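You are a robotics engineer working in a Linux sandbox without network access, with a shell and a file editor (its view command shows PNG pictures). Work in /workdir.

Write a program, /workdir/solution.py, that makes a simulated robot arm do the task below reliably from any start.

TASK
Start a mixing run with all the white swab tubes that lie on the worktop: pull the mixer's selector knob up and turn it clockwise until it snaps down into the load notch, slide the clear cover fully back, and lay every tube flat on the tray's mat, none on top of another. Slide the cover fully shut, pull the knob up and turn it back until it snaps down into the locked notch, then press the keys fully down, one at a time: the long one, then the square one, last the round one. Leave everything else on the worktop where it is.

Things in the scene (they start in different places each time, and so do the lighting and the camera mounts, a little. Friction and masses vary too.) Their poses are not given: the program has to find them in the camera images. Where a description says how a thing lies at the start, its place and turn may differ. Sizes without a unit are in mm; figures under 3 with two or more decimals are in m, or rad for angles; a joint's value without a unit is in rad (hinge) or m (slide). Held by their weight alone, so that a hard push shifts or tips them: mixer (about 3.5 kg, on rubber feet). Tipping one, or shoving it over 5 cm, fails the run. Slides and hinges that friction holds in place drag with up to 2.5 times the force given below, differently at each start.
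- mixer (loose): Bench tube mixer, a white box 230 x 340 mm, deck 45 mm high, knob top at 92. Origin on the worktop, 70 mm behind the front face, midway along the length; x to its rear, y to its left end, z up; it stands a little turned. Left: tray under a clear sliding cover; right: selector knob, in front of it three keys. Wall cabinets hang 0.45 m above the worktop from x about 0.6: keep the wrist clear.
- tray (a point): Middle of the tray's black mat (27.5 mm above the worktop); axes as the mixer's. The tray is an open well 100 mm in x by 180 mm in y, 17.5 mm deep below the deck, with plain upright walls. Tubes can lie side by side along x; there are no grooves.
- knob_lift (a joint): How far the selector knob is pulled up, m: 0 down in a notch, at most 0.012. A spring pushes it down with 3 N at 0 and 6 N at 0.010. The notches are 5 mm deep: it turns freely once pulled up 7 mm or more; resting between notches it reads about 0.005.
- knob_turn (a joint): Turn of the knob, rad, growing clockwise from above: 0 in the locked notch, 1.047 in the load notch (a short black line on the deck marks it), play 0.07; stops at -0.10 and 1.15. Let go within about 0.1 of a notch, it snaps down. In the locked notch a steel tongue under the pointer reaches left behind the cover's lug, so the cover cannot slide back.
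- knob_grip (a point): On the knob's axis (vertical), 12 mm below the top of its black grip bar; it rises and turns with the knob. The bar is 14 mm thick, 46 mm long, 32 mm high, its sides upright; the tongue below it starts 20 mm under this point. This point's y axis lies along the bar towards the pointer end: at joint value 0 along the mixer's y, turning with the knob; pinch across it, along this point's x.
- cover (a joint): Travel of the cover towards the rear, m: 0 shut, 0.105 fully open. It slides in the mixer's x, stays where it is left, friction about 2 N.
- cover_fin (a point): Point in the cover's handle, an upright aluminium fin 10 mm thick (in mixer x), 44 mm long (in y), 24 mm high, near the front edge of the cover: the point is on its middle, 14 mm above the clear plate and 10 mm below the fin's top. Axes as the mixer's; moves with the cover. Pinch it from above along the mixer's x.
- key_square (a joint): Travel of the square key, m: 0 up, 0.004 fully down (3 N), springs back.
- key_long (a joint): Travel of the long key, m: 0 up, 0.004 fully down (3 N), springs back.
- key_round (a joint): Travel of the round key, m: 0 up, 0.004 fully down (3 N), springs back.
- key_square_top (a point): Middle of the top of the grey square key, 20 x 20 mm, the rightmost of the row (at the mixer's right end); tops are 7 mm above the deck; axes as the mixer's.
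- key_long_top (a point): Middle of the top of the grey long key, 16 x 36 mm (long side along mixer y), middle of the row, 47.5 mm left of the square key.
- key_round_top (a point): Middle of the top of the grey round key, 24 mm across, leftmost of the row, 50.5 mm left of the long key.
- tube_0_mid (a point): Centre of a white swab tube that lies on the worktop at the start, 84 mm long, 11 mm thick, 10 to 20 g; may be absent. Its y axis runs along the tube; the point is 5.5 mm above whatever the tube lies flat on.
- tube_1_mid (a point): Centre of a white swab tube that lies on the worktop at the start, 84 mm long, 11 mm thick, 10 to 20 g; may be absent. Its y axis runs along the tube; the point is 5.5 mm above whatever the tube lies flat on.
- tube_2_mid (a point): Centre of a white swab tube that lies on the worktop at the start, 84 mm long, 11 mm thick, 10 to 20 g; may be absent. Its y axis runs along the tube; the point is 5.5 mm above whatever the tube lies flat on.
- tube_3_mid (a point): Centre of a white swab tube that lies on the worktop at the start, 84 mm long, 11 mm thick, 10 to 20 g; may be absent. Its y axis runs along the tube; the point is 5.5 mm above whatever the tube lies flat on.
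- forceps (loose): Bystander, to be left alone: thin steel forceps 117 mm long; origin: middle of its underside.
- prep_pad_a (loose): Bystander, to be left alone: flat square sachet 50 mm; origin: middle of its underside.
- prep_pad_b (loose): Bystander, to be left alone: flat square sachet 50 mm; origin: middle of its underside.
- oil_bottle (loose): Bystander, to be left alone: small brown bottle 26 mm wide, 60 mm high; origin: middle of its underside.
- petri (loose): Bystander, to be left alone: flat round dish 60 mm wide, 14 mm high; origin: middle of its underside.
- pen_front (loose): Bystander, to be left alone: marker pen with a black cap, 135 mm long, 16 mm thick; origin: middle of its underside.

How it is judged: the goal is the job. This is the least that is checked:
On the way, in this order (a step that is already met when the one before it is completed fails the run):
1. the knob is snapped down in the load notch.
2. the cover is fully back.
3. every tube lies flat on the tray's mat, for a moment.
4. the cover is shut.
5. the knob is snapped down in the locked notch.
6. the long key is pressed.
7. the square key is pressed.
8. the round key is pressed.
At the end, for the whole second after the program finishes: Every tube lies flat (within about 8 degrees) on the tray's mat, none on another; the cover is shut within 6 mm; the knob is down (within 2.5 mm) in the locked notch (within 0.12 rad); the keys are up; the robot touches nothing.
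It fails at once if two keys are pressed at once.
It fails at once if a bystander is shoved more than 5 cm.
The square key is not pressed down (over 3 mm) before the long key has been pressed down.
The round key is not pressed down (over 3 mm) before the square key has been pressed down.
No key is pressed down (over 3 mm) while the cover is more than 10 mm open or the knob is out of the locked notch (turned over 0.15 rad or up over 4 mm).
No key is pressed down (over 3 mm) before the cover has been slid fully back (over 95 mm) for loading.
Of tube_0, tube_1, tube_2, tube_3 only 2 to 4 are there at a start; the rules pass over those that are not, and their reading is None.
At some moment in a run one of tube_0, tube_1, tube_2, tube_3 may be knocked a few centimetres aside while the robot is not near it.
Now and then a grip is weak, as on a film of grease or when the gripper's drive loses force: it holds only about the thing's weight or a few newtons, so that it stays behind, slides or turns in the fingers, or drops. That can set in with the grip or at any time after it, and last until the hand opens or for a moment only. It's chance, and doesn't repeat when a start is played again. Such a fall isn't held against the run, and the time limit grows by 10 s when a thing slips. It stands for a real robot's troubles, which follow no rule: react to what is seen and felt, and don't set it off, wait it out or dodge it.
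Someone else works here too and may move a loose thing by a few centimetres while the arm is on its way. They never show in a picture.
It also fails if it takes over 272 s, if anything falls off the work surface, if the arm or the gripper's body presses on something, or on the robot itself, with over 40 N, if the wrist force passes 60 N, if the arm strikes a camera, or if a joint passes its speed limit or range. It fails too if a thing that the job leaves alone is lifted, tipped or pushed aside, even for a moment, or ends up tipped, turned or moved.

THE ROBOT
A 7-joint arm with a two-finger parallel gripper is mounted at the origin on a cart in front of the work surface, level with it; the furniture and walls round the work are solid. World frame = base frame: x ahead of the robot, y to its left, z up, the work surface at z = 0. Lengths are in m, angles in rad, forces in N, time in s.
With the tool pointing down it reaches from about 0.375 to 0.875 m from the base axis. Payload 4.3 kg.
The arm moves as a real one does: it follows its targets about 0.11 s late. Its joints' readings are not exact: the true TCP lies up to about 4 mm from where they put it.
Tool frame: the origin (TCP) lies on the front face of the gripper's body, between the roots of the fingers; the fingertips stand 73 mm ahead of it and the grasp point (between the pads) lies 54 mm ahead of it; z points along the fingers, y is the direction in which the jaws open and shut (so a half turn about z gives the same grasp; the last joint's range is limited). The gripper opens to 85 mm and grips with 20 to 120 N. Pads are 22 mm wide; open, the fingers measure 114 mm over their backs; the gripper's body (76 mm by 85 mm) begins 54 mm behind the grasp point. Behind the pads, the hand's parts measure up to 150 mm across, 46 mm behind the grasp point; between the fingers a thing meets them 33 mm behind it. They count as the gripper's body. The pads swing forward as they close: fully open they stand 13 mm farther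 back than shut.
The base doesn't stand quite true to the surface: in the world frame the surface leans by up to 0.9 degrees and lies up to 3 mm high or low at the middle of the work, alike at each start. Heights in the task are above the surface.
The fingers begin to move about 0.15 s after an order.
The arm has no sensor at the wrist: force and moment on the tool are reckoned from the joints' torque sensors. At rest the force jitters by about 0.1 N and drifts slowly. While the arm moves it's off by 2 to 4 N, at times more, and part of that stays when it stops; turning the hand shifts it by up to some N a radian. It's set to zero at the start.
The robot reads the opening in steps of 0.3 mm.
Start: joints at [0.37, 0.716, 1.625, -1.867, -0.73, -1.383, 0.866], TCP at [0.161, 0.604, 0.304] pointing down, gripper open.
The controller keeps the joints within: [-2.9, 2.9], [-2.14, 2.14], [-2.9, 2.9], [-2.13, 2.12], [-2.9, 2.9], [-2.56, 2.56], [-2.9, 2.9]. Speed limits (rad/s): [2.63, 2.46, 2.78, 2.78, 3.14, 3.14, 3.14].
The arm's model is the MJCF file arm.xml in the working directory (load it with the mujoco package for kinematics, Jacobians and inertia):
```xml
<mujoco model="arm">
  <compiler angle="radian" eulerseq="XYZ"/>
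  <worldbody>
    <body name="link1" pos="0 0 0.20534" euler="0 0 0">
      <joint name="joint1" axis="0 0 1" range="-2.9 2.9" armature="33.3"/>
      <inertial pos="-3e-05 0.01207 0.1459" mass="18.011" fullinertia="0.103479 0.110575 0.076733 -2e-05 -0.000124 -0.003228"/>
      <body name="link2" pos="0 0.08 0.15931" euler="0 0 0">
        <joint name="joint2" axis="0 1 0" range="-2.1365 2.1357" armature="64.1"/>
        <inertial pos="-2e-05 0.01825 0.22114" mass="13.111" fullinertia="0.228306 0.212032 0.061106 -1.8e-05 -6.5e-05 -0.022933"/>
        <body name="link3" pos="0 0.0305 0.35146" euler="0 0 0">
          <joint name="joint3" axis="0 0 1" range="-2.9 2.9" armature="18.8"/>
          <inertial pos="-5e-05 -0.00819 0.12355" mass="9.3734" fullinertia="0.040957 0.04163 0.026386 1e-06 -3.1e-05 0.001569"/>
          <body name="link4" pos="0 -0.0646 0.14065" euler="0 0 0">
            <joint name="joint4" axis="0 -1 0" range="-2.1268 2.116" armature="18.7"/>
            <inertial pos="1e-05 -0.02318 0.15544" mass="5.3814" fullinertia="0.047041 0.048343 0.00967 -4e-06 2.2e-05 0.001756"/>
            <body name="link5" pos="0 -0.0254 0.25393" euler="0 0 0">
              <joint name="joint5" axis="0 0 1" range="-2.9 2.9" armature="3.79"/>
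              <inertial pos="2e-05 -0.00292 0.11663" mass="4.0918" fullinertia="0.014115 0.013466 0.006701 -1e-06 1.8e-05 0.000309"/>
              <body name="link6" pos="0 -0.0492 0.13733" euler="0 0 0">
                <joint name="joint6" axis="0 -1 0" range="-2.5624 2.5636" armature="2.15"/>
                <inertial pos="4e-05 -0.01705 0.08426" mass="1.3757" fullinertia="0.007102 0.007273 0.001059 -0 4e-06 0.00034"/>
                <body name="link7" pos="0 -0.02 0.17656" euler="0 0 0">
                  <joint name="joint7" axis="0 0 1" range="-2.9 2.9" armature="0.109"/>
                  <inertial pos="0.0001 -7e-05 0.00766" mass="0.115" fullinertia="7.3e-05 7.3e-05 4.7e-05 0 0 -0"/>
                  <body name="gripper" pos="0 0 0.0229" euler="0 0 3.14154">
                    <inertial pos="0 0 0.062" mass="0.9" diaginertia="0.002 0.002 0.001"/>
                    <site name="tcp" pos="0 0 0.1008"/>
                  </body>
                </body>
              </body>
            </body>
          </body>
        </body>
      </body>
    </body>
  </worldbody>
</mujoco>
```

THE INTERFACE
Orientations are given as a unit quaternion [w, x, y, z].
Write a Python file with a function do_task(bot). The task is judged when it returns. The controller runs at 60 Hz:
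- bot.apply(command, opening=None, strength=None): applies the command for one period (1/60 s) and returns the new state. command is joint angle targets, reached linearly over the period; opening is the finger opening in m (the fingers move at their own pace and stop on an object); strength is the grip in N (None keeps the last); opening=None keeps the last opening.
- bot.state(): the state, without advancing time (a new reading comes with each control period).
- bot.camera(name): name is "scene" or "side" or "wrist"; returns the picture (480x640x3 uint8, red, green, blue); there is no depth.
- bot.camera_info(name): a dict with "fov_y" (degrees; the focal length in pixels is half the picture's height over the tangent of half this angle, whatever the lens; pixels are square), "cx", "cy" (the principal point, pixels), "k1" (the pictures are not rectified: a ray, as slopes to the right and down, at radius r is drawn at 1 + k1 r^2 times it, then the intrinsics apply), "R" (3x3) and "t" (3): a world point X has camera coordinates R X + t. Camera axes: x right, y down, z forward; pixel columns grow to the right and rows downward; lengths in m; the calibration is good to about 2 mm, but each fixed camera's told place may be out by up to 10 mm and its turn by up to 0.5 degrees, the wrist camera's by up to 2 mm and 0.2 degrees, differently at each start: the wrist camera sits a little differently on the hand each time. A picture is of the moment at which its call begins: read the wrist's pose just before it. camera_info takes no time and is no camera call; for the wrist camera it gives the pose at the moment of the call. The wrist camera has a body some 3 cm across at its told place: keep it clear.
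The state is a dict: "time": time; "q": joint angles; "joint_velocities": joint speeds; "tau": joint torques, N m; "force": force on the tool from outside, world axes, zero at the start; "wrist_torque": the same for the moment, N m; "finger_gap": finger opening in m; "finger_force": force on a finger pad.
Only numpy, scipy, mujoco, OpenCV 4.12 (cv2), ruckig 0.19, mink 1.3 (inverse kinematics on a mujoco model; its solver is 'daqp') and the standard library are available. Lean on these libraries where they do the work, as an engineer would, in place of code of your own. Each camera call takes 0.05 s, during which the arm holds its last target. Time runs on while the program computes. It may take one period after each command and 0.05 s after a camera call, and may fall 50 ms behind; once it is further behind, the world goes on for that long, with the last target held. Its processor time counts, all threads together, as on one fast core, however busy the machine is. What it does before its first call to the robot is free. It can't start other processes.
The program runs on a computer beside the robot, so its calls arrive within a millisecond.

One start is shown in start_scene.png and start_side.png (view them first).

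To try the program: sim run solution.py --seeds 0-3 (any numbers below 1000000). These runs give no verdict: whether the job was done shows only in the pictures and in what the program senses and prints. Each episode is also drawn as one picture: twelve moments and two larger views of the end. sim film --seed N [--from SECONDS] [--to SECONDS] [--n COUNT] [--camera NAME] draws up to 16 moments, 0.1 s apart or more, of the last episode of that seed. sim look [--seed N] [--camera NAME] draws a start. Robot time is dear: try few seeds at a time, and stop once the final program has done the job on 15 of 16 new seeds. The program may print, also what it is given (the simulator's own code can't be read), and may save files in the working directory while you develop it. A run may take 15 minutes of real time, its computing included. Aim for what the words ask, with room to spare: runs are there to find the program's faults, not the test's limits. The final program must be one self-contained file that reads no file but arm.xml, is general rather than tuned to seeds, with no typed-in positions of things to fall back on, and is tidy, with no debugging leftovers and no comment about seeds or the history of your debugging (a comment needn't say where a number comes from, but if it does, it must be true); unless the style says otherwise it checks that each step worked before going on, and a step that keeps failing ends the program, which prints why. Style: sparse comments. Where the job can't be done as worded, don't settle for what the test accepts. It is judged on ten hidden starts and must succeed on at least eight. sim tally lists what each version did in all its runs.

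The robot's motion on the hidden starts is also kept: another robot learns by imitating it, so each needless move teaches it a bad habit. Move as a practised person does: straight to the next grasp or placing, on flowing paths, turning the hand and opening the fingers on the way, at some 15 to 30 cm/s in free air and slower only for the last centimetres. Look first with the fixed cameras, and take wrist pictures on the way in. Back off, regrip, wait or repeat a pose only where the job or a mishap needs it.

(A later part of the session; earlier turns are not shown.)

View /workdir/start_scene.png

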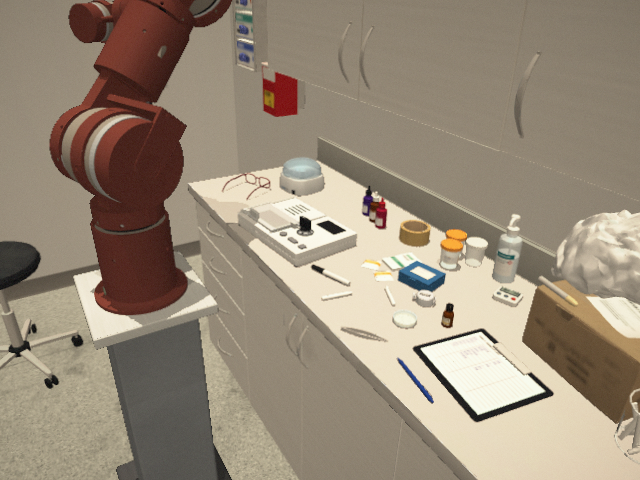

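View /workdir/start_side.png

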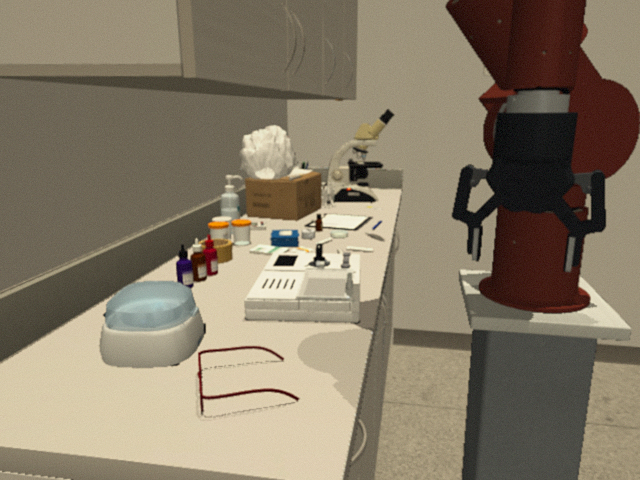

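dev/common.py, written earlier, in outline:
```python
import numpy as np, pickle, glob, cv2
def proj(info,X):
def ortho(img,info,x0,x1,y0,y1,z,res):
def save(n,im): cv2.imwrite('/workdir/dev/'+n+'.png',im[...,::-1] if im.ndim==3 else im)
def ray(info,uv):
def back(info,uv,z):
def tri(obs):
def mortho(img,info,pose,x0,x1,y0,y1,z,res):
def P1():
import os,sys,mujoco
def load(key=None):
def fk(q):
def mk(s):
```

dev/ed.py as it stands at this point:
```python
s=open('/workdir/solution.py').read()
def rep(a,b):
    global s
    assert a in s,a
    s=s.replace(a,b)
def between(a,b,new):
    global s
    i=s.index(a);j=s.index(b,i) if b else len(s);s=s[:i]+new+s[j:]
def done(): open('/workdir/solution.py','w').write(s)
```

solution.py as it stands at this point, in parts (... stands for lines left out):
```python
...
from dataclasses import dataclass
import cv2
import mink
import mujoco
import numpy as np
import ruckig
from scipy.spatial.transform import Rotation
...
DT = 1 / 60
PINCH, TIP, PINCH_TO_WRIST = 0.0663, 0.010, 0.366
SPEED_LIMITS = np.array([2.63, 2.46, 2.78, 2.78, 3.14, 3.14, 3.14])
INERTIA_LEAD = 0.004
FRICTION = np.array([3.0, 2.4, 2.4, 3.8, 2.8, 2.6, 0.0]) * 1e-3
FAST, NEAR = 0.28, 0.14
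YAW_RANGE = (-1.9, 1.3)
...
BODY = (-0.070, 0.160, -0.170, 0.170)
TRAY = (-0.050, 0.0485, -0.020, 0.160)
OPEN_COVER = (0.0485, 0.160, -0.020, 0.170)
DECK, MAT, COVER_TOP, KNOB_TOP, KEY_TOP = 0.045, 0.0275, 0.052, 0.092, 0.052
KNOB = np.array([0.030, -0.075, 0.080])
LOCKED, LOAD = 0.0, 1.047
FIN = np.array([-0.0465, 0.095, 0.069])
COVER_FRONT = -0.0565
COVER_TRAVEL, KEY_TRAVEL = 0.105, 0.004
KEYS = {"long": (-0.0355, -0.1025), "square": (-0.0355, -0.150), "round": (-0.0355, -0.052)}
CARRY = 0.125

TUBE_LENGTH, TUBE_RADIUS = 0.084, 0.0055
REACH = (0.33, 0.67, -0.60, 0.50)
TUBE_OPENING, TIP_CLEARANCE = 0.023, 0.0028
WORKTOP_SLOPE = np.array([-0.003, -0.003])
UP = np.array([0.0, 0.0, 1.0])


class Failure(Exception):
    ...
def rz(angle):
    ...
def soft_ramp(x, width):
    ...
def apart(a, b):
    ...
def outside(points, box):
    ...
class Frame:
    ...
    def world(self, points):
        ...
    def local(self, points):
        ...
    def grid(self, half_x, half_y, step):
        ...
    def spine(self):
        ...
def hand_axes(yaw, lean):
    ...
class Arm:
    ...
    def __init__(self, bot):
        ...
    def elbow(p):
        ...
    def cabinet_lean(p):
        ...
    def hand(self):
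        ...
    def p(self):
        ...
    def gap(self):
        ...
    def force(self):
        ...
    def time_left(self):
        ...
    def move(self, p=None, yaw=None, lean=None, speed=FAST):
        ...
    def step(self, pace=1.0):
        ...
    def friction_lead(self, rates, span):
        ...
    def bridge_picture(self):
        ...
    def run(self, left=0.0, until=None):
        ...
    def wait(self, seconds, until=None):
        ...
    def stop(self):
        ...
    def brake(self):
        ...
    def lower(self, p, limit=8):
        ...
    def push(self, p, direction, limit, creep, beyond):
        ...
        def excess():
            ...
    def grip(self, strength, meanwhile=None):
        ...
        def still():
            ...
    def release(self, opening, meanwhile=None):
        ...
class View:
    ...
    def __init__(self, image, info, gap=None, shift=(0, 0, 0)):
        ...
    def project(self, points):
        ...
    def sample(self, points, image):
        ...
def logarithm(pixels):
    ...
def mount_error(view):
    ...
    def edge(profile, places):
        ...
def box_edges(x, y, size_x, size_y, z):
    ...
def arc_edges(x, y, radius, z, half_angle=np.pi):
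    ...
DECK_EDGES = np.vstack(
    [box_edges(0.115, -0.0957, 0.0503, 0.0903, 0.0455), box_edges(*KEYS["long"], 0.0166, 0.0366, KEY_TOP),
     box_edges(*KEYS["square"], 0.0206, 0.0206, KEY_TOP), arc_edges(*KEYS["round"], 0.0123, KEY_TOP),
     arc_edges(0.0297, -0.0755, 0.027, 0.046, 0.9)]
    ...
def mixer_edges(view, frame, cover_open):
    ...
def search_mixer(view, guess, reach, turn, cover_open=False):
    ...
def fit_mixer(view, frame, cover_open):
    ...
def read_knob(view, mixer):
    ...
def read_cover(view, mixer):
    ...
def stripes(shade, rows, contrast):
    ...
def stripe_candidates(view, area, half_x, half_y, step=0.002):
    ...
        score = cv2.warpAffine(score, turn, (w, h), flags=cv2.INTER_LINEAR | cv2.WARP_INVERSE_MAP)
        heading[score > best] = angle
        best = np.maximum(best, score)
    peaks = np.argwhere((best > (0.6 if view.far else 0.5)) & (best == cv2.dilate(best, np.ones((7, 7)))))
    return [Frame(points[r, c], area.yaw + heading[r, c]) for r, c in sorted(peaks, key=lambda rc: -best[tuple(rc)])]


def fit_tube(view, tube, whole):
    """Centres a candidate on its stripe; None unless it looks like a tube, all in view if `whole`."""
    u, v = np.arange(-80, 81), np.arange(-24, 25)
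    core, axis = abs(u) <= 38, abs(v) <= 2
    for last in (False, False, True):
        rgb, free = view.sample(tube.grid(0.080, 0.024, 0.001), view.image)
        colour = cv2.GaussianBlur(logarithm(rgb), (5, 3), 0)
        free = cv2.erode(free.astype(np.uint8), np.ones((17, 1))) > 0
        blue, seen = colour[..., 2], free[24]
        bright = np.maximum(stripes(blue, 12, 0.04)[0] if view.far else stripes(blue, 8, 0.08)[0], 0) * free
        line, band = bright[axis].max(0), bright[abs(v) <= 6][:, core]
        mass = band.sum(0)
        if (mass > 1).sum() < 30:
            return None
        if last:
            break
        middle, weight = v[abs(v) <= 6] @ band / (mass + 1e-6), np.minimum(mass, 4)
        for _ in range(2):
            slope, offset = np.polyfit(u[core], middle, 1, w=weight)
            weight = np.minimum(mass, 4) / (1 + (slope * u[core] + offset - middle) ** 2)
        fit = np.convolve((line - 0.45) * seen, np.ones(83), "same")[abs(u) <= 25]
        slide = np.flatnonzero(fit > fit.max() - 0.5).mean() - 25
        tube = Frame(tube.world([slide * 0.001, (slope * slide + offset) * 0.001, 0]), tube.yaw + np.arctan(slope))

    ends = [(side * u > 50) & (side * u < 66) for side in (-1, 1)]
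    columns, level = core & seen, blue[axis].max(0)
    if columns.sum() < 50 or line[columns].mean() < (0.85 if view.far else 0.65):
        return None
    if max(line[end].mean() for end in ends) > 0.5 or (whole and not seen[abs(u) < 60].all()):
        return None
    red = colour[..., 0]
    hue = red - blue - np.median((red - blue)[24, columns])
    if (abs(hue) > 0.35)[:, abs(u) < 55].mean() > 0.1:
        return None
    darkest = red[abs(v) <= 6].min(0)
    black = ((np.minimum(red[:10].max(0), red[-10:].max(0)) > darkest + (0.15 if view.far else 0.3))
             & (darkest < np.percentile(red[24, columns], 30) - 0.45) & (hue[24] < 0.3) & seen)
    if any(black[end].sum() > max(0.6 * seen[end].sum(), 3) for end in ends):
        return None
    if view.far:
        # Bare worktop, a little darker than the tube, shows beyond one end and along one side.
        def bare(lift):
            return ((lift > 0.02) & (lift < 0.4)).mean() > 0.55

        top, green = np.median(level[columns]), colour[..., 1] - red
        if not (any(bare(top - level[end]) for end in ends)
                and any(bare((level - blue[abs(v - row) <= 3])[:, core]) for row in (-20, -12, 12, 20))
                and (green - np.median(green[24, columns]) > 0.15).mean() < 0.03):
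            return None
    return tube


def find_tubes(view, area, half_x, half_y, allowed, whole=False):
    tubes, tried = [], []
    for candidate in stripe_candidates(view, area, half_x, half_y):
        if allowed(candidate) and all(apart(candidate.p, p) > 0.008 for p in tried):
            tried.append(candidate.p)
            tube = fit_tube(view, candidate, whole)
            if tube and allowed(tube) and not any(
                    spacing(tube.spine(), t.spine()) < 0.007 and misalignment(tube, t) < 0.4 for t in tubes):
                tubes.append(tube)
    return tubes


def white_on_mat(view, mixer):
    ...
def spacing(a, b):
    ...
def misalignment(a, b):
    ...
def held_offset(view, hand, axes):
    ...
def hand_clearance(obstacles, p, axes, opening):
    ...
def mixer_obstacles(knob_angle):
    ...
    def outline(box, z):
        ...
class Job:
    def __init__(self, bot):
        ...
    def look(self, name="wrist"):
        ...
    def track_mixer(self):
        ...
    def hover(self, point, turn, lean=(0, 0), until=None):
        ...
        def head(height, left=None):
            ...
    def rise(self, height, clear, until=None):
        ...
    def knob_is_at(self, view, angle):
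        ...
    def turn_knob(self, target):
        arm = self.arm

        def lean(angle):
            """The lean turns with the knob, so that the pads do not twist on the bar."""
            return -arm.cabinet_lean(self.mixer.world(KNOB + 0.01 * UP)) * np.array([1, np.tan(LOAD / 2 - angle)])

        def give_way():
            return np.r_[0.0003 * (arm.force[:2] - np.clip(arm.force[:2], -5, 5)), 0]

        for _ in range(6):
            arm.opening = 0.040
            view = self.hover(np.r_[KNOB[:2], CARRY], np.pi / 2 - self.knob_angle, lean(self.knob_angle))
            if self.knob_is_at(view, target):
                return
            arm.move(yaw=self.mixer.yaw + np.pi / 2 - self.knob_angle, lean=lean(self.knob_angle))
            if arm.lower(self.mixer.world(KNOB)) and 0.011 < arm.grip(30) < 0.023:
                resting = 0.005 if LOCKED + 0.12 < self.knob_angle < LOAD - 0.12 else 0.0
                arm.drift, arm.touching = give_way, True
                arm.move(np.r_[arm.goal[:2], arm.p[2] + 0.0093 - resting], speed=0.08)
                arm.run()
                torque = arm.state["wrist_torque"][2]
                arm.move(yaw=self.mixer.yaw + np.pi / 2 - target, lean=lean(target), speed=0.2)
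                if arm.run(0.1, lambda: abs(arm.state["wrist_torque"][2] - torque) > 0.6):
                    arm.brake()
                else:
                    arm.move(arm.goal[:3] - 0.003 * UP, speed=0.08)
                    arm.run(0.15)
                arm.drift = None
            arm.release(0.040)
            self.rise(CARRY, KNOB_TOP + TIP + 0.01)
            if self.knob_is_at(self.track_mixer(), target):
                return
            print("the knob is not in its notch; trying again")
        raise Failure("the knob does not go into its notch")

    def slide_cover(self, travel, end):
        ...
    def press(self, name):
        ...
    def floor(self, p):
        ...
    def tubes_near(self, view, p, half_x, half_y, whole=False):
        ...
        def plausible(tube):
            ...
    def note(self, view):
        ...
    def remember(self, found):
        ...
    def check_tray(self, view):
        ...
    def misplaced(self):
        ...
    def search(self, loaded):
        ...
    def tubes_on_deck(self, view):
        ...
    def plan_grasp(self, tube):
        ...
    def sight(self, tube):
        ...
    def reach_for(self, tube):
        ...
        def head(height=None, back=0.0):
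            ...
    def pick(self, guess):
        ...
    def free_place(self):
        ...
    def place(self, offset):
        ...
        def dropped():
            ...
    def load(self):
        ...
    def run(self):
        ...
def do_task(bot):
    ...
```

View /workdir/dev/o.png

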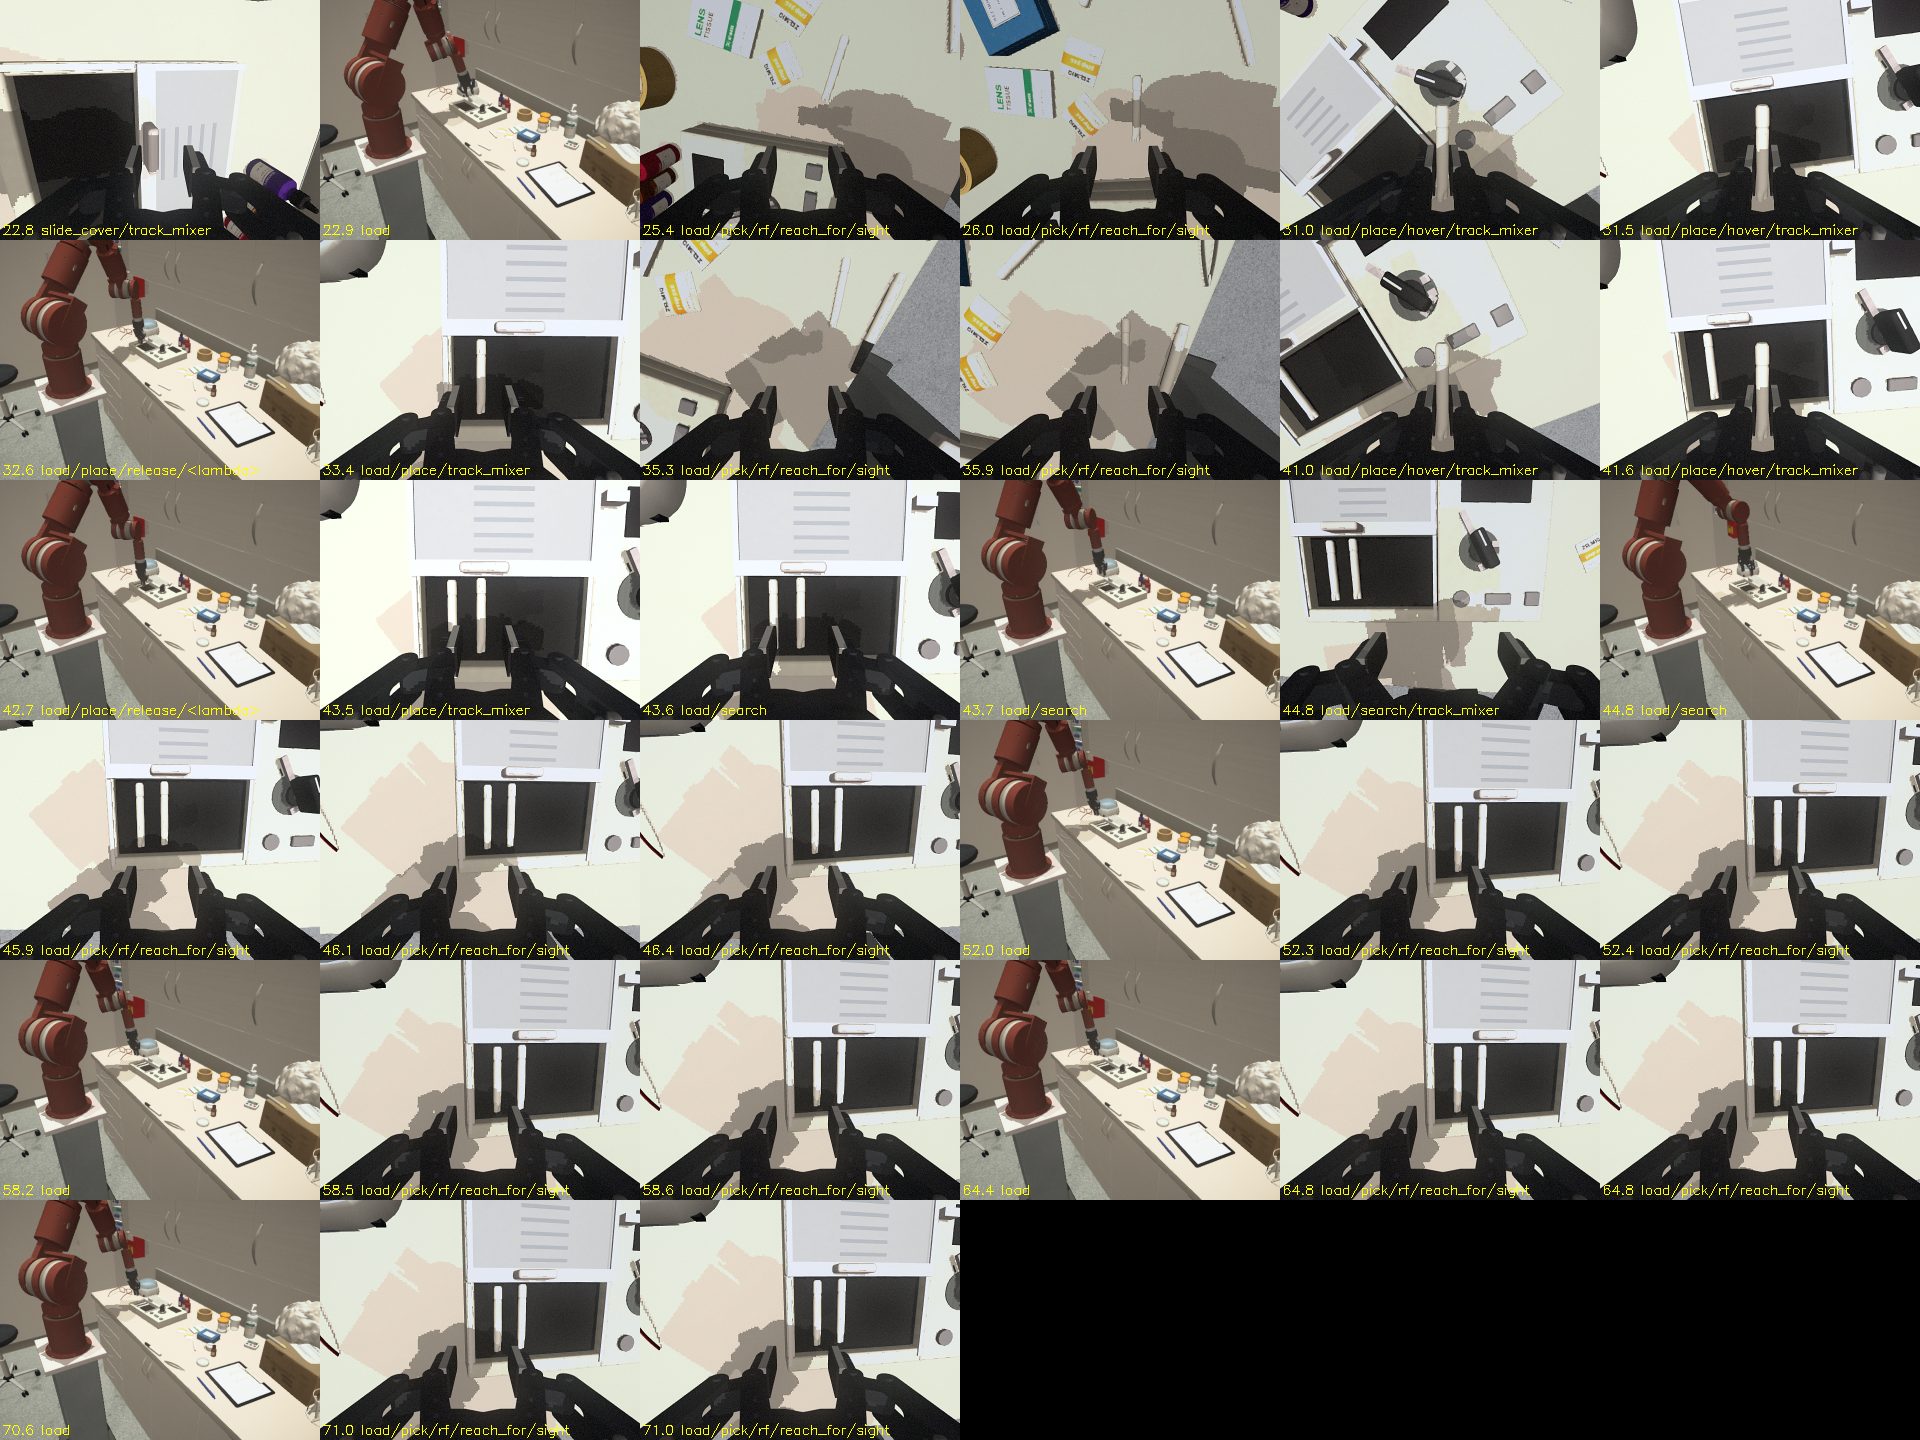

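```bash
cd /workdir/dev && cat > gal.py <<'E'
from common import *
import solution as X
def feats(v,t):
    u,w=np.arange(-80,81),np.arange(-48,49)*.5
    pts=t.world(np.stack(np.broadcast_arrays(u[None]*1e-3,w[:,None]*1e-3,0.),-1))
    rgb,free=v.sample(pts,v.image);c=X.logarithm(rgb);b=c[...,2];seen=free[30:67].all(0);cols=(abs(u)<=38)&seen
    prof=np.median(b[:,cols]-b[44:53,cols].mean(0),1)
    ws=[]
    for s in(-1,1):
        p=prof[48::s][:23];top=p[:8].max();lo=p[10:22].min();k=np.flatnonzero(p<top-.5*(top-lo));k=k[k>p[:10].argmax()];ws.append(k[0]*.5 if len(k) else 99)
    r=c[...,0];lev=np.percentile(r[48,cols],30);caps=[]
    for s in(-1,1):
        e=(s*u>50)&(s*u<66)&free[48]
        caps.append(lev-np.median(r[42:55,e]) if e.sum()>3 else -9)
    return rgb,ws,caps
T=[]
for key in sys.argv[2:]:
  L,S=load(key)
  for s in S[2:]:
    if s['cam']!='wrist' or s['s']['time']>(47 if key=='4804404' else 99):continue
    j=X.Job.__new__(X.Job);j.mixer=X.Frame(*s['mixer']);v=mk(s)
    if sys.argv[1]=='w':
        if 'pick' not in s['where']:continue
        F=j.tubes_near(v,np.r_[v.eye[:2],j.mixer.p[2]+.0055],.2,.22)
    else:
        if not s['open'] or 'sight' in s['where']:continue
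        F=j.tubes_on_deck(v)
    for t in F:
        rgb,ws,caps=feats(v,t);im=cv2.resize(np.clip(rgb*1.3,0,255).astype(np.uint8),(320,96));cv2.putText(im,'%s %.1f w%.1f c%.2f'%(key[:3],s['s']['time'],sum(ws),max(caps))+(' %s'%j.mixer.local(t.p)[:2].round(3) if sys.argv[1]!='w' else ''),(0,10),0,.4,(255,0,0));T.append(im)
T+=[T[0]*0]*(-len(T)%6);save('o',np.vstack([np.hstack(T[i:i+6]) for i in range(0,len(T),6)]))
E
python gal.py w 1 4702155 4804404 4898421 && cp o.png o1.png && python gal.py d 1 4702155 4804404 4898421
```

View /workdir/dev/o1.png

View /workdir/dev/o.png

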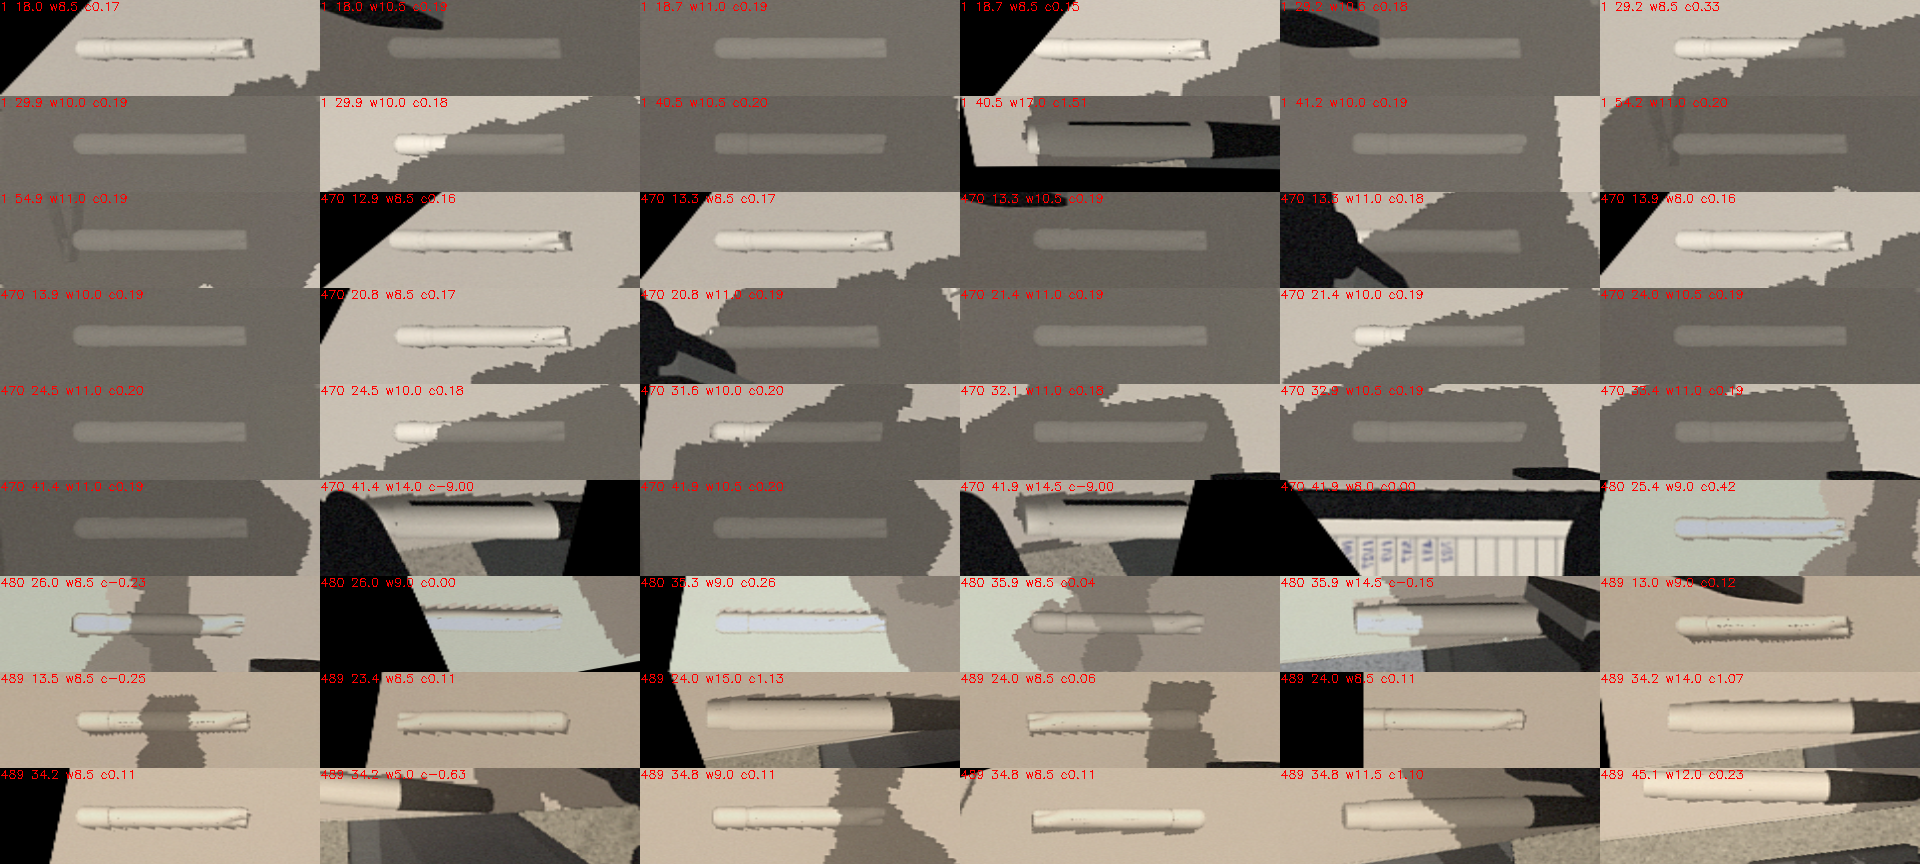

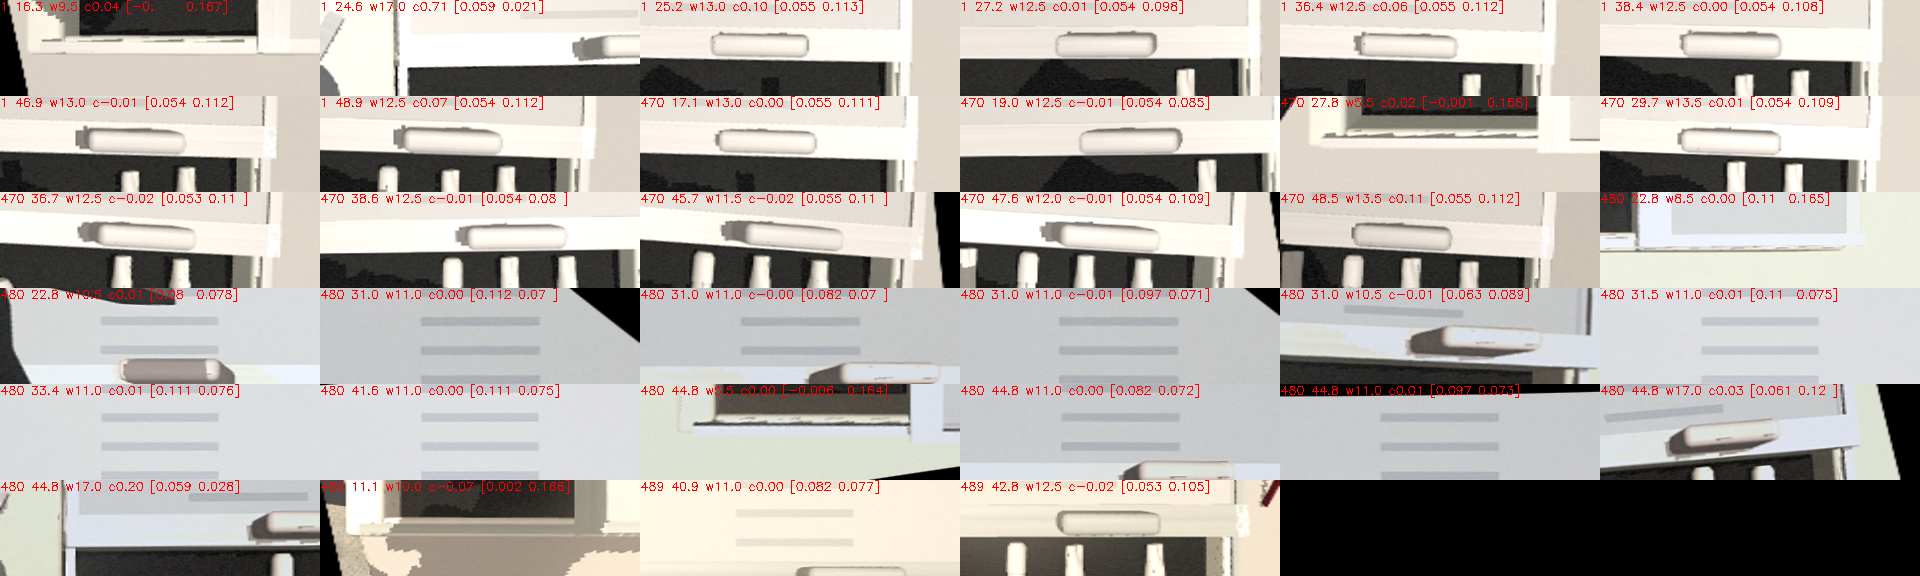

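```bash
cd /workdir/dev && cat > e1.py <<'E'
from ed import *
between('def fit_tube(','def find_tubes(','''ALONG, ACROSS = np.arange(-80, 81), np.arange(-24, 25)
CORE, AXIS = abs(ALONG) <= 38, abs(ACROSS) <= 2
ENDS = [(side * ALONG > 50) & (side * ALONG < 66) for side in (-1, 1)]


def fit_tube(view, tube, whole):
    """Centres a candidate on its stripe; None unless it looks like a tube, all in view if `whole`.

    It works on a patch of millimetre pixels: columns ALONG the tube, rows ACROSS it.
    """
    near_axis = abs(ACROSS) <= 6
    for last in (False, False, True):
        rgb, free = view.sample(tube.grid(0.080, 0.024, 0.001), view.image)
        colour = cv2.GaussianBlur(logarithm(rgb), (5, 3), 0)
        free = cv2.erode(free.astype(np.uint8), np.ones((17, 1))) > 0
        blue, seen = colour[..., 2], free[24]
        bright = np.maximum(stripes(blue, 12, 0.04)[0] if view.far else stripes(blue, 8, 0.08)[0], 0) * free
        line, band = bright[AXIS].max(0), bright[near_axis][:, CORE]
        mass = band.sum(0)
        if (mass > 1).sum() < 30:
            return None
        if last:
            break
        middle, weight = ACROSS[near_axis] @ band / (mass + 1e-6), np.minimum(mass, 4)
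        for _ in range(2):
            slope, offset = np.polyfit(ALONG[CORE], middle, 1, w=weight)
            weight = np.minimum(mass, 4) / (1 + (slope * ALONG[CORE] + offset - middle) ** 2)
        fit = np.convolve((line - 0.45) * seen, np.ones(83), "same")[abs(ALONG) <= 25]
        slide = np.flatnonzero(fit > fit.max() - 0.5).mean() - 25
        tube = Frame(tube.world([slide * 0.001, (slope * slide + offset) * 0.001, 0]), tube.yaw + np.arctan(slope))

    if (CORE & seen).sum() < 50 or line[CORE & seen].mean() < (0.85 if view.far else 0.65):
        return None
    if max(line[end].mean() for end in ENDS) > 0.5 or (whole and not seen[abs(ALONG) < 60].all()):
        return None
    if is_coloured_or_capped(colour, seen, 0.15 if view.far else 0.3):
        return None
    return tube if (lies_on_worktop(colour) if view.far else has_tube_outline(blue, seen)) else None


def is_coloured_or_capped(colour, seen, contrast):
    """True for a stripe among coloured things, and for the pen with its black cap."""
    red, columns = colour[..., 0], CORE & seen
    hue = red - colour[..., 2]
    hue -= np.median(hue[24, columns])
    darkest = red[abs(ACROSS) <= 6].min(0)
    black = ((np.minimum(red[:10].max(0), red[-10:].max(0)) > darkest + contrast)
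             & (darkest < np.percentile(red[24, columns], 30) - 0.45) & (hue[24] < 0.3) & seen)
    return ((abs(hue) > 0.35)[:, abs(ALONG) < 55].mean() > 0.1
            or any(black[end].sum() > max(0.6 * seen[end].sum(), 3) for end in ENDS))


def lies_on_worktop(colour):
    """From afar: bare worktop, a little darker than the tube, shows beyond one end and along one side."""
    def bare(lift):
        return ((lift > 0.02) & (lift < 0.4)).mean() > 0.55

    blue, green = colour[..., 2], colour[..., 1] - colour[..., 0]
    level = blue[AXIS].max(0)
    return (any(bare(np.median(level[CORE]) - level[end]) for end in ENDS)
            and any(bare((level - blue[abs(ACROSS - row) <= 3])[:, CORE]) for row in (-20, -12, 12, 20))
            and (green - np.median(green[24, CORE]) > 0.15).mean() < 0.03)


def has_tube_outline(blue, seen):
    """From close by: the stripe is as thick as a tube and stops short at a tube's length."""
    level = blue[AXIS].mean(0)
    profile = np.median((blue - level)[:, CORE & seen], 1)
    thickness, stops = 0.0, []
    for side in (-1, 1):
        outward = np.maximum.accumulate(profile[24::side][:12][::-1])[::-1]
        fall = np.maximum(-np.diff(outward), 0) ** 2
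        thickness += fall @ np.arange(0.5, 11) / (fall.sum() + 1e-9)
        end = level[80::side][35:50]
        if seen[80::side][35:50].all():
            stops.append((end[:-4] - end[4:]).max())
    has_tube_outline.v = thickness, stops
    return True


''')
rep("REACH = (0.33,","REACH = (0.355,")
rep('''        for _ in range(6):
            arm.opening = 0.040''','''        def twist():
            return arm.state["wrist_torque"] @ arm.hand()[1][:, 2]

        for _ in range(6):
            arm.opening = 0.040''')
rep('torque = arm.state["wrist_torque"][2]','unloaded = twist()')
rep('abs(arm.state["wrist_torque"][2] - torque) > 0.6','abs(twist() - unloaded) > 0.5')
done()
E
python e1.py && python - <<'E'
s=open('gal.py').read()
s=s.replace("import solution as X","import solution as X\nX.REACH=(.33,.67,-.6,.5)")
s=s.replace("rgb,ws,caps=feats(v,t);","rgb,ws,caps=feats(v,t);X.fit_tube(v,t,False);th,st=X.has_tube_outline.v;")
s=s.replace("'%s %.1f w%.1f c%.2f'%(key[:3],s['s']['time'],sum(ws),max(caps))","'%.1f w%.1f t%.1f %s'%(s['s']['time'],sum(ws),th,np.round(np.float64(st),2))")
s=s.replace("0,.4,","0,.45,")
s=s.replace("    else:\n","    elif sys.argv[1]=='t':\n        if not s['open'] or 'sight' in s['where'] or 'hover' in s['where']:continue\n        j.check_tray(v);F=j.in_tray\n    else:\n")
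open('gal.py','w').write(s)
E
K="1 4702155 4804404 4898421"; python gal.py w $K && cp o.png o1.png && python gal.py t $K && cp o.png o2.png && python gal.py d $K && python -c "
import cv2,numpy as np;cv2.imwrite('o.png',np.vstack([cv2.imread(f) for f in('o1.png','o2.png','o.png')]))"
```

View /workdir/dev/o.png

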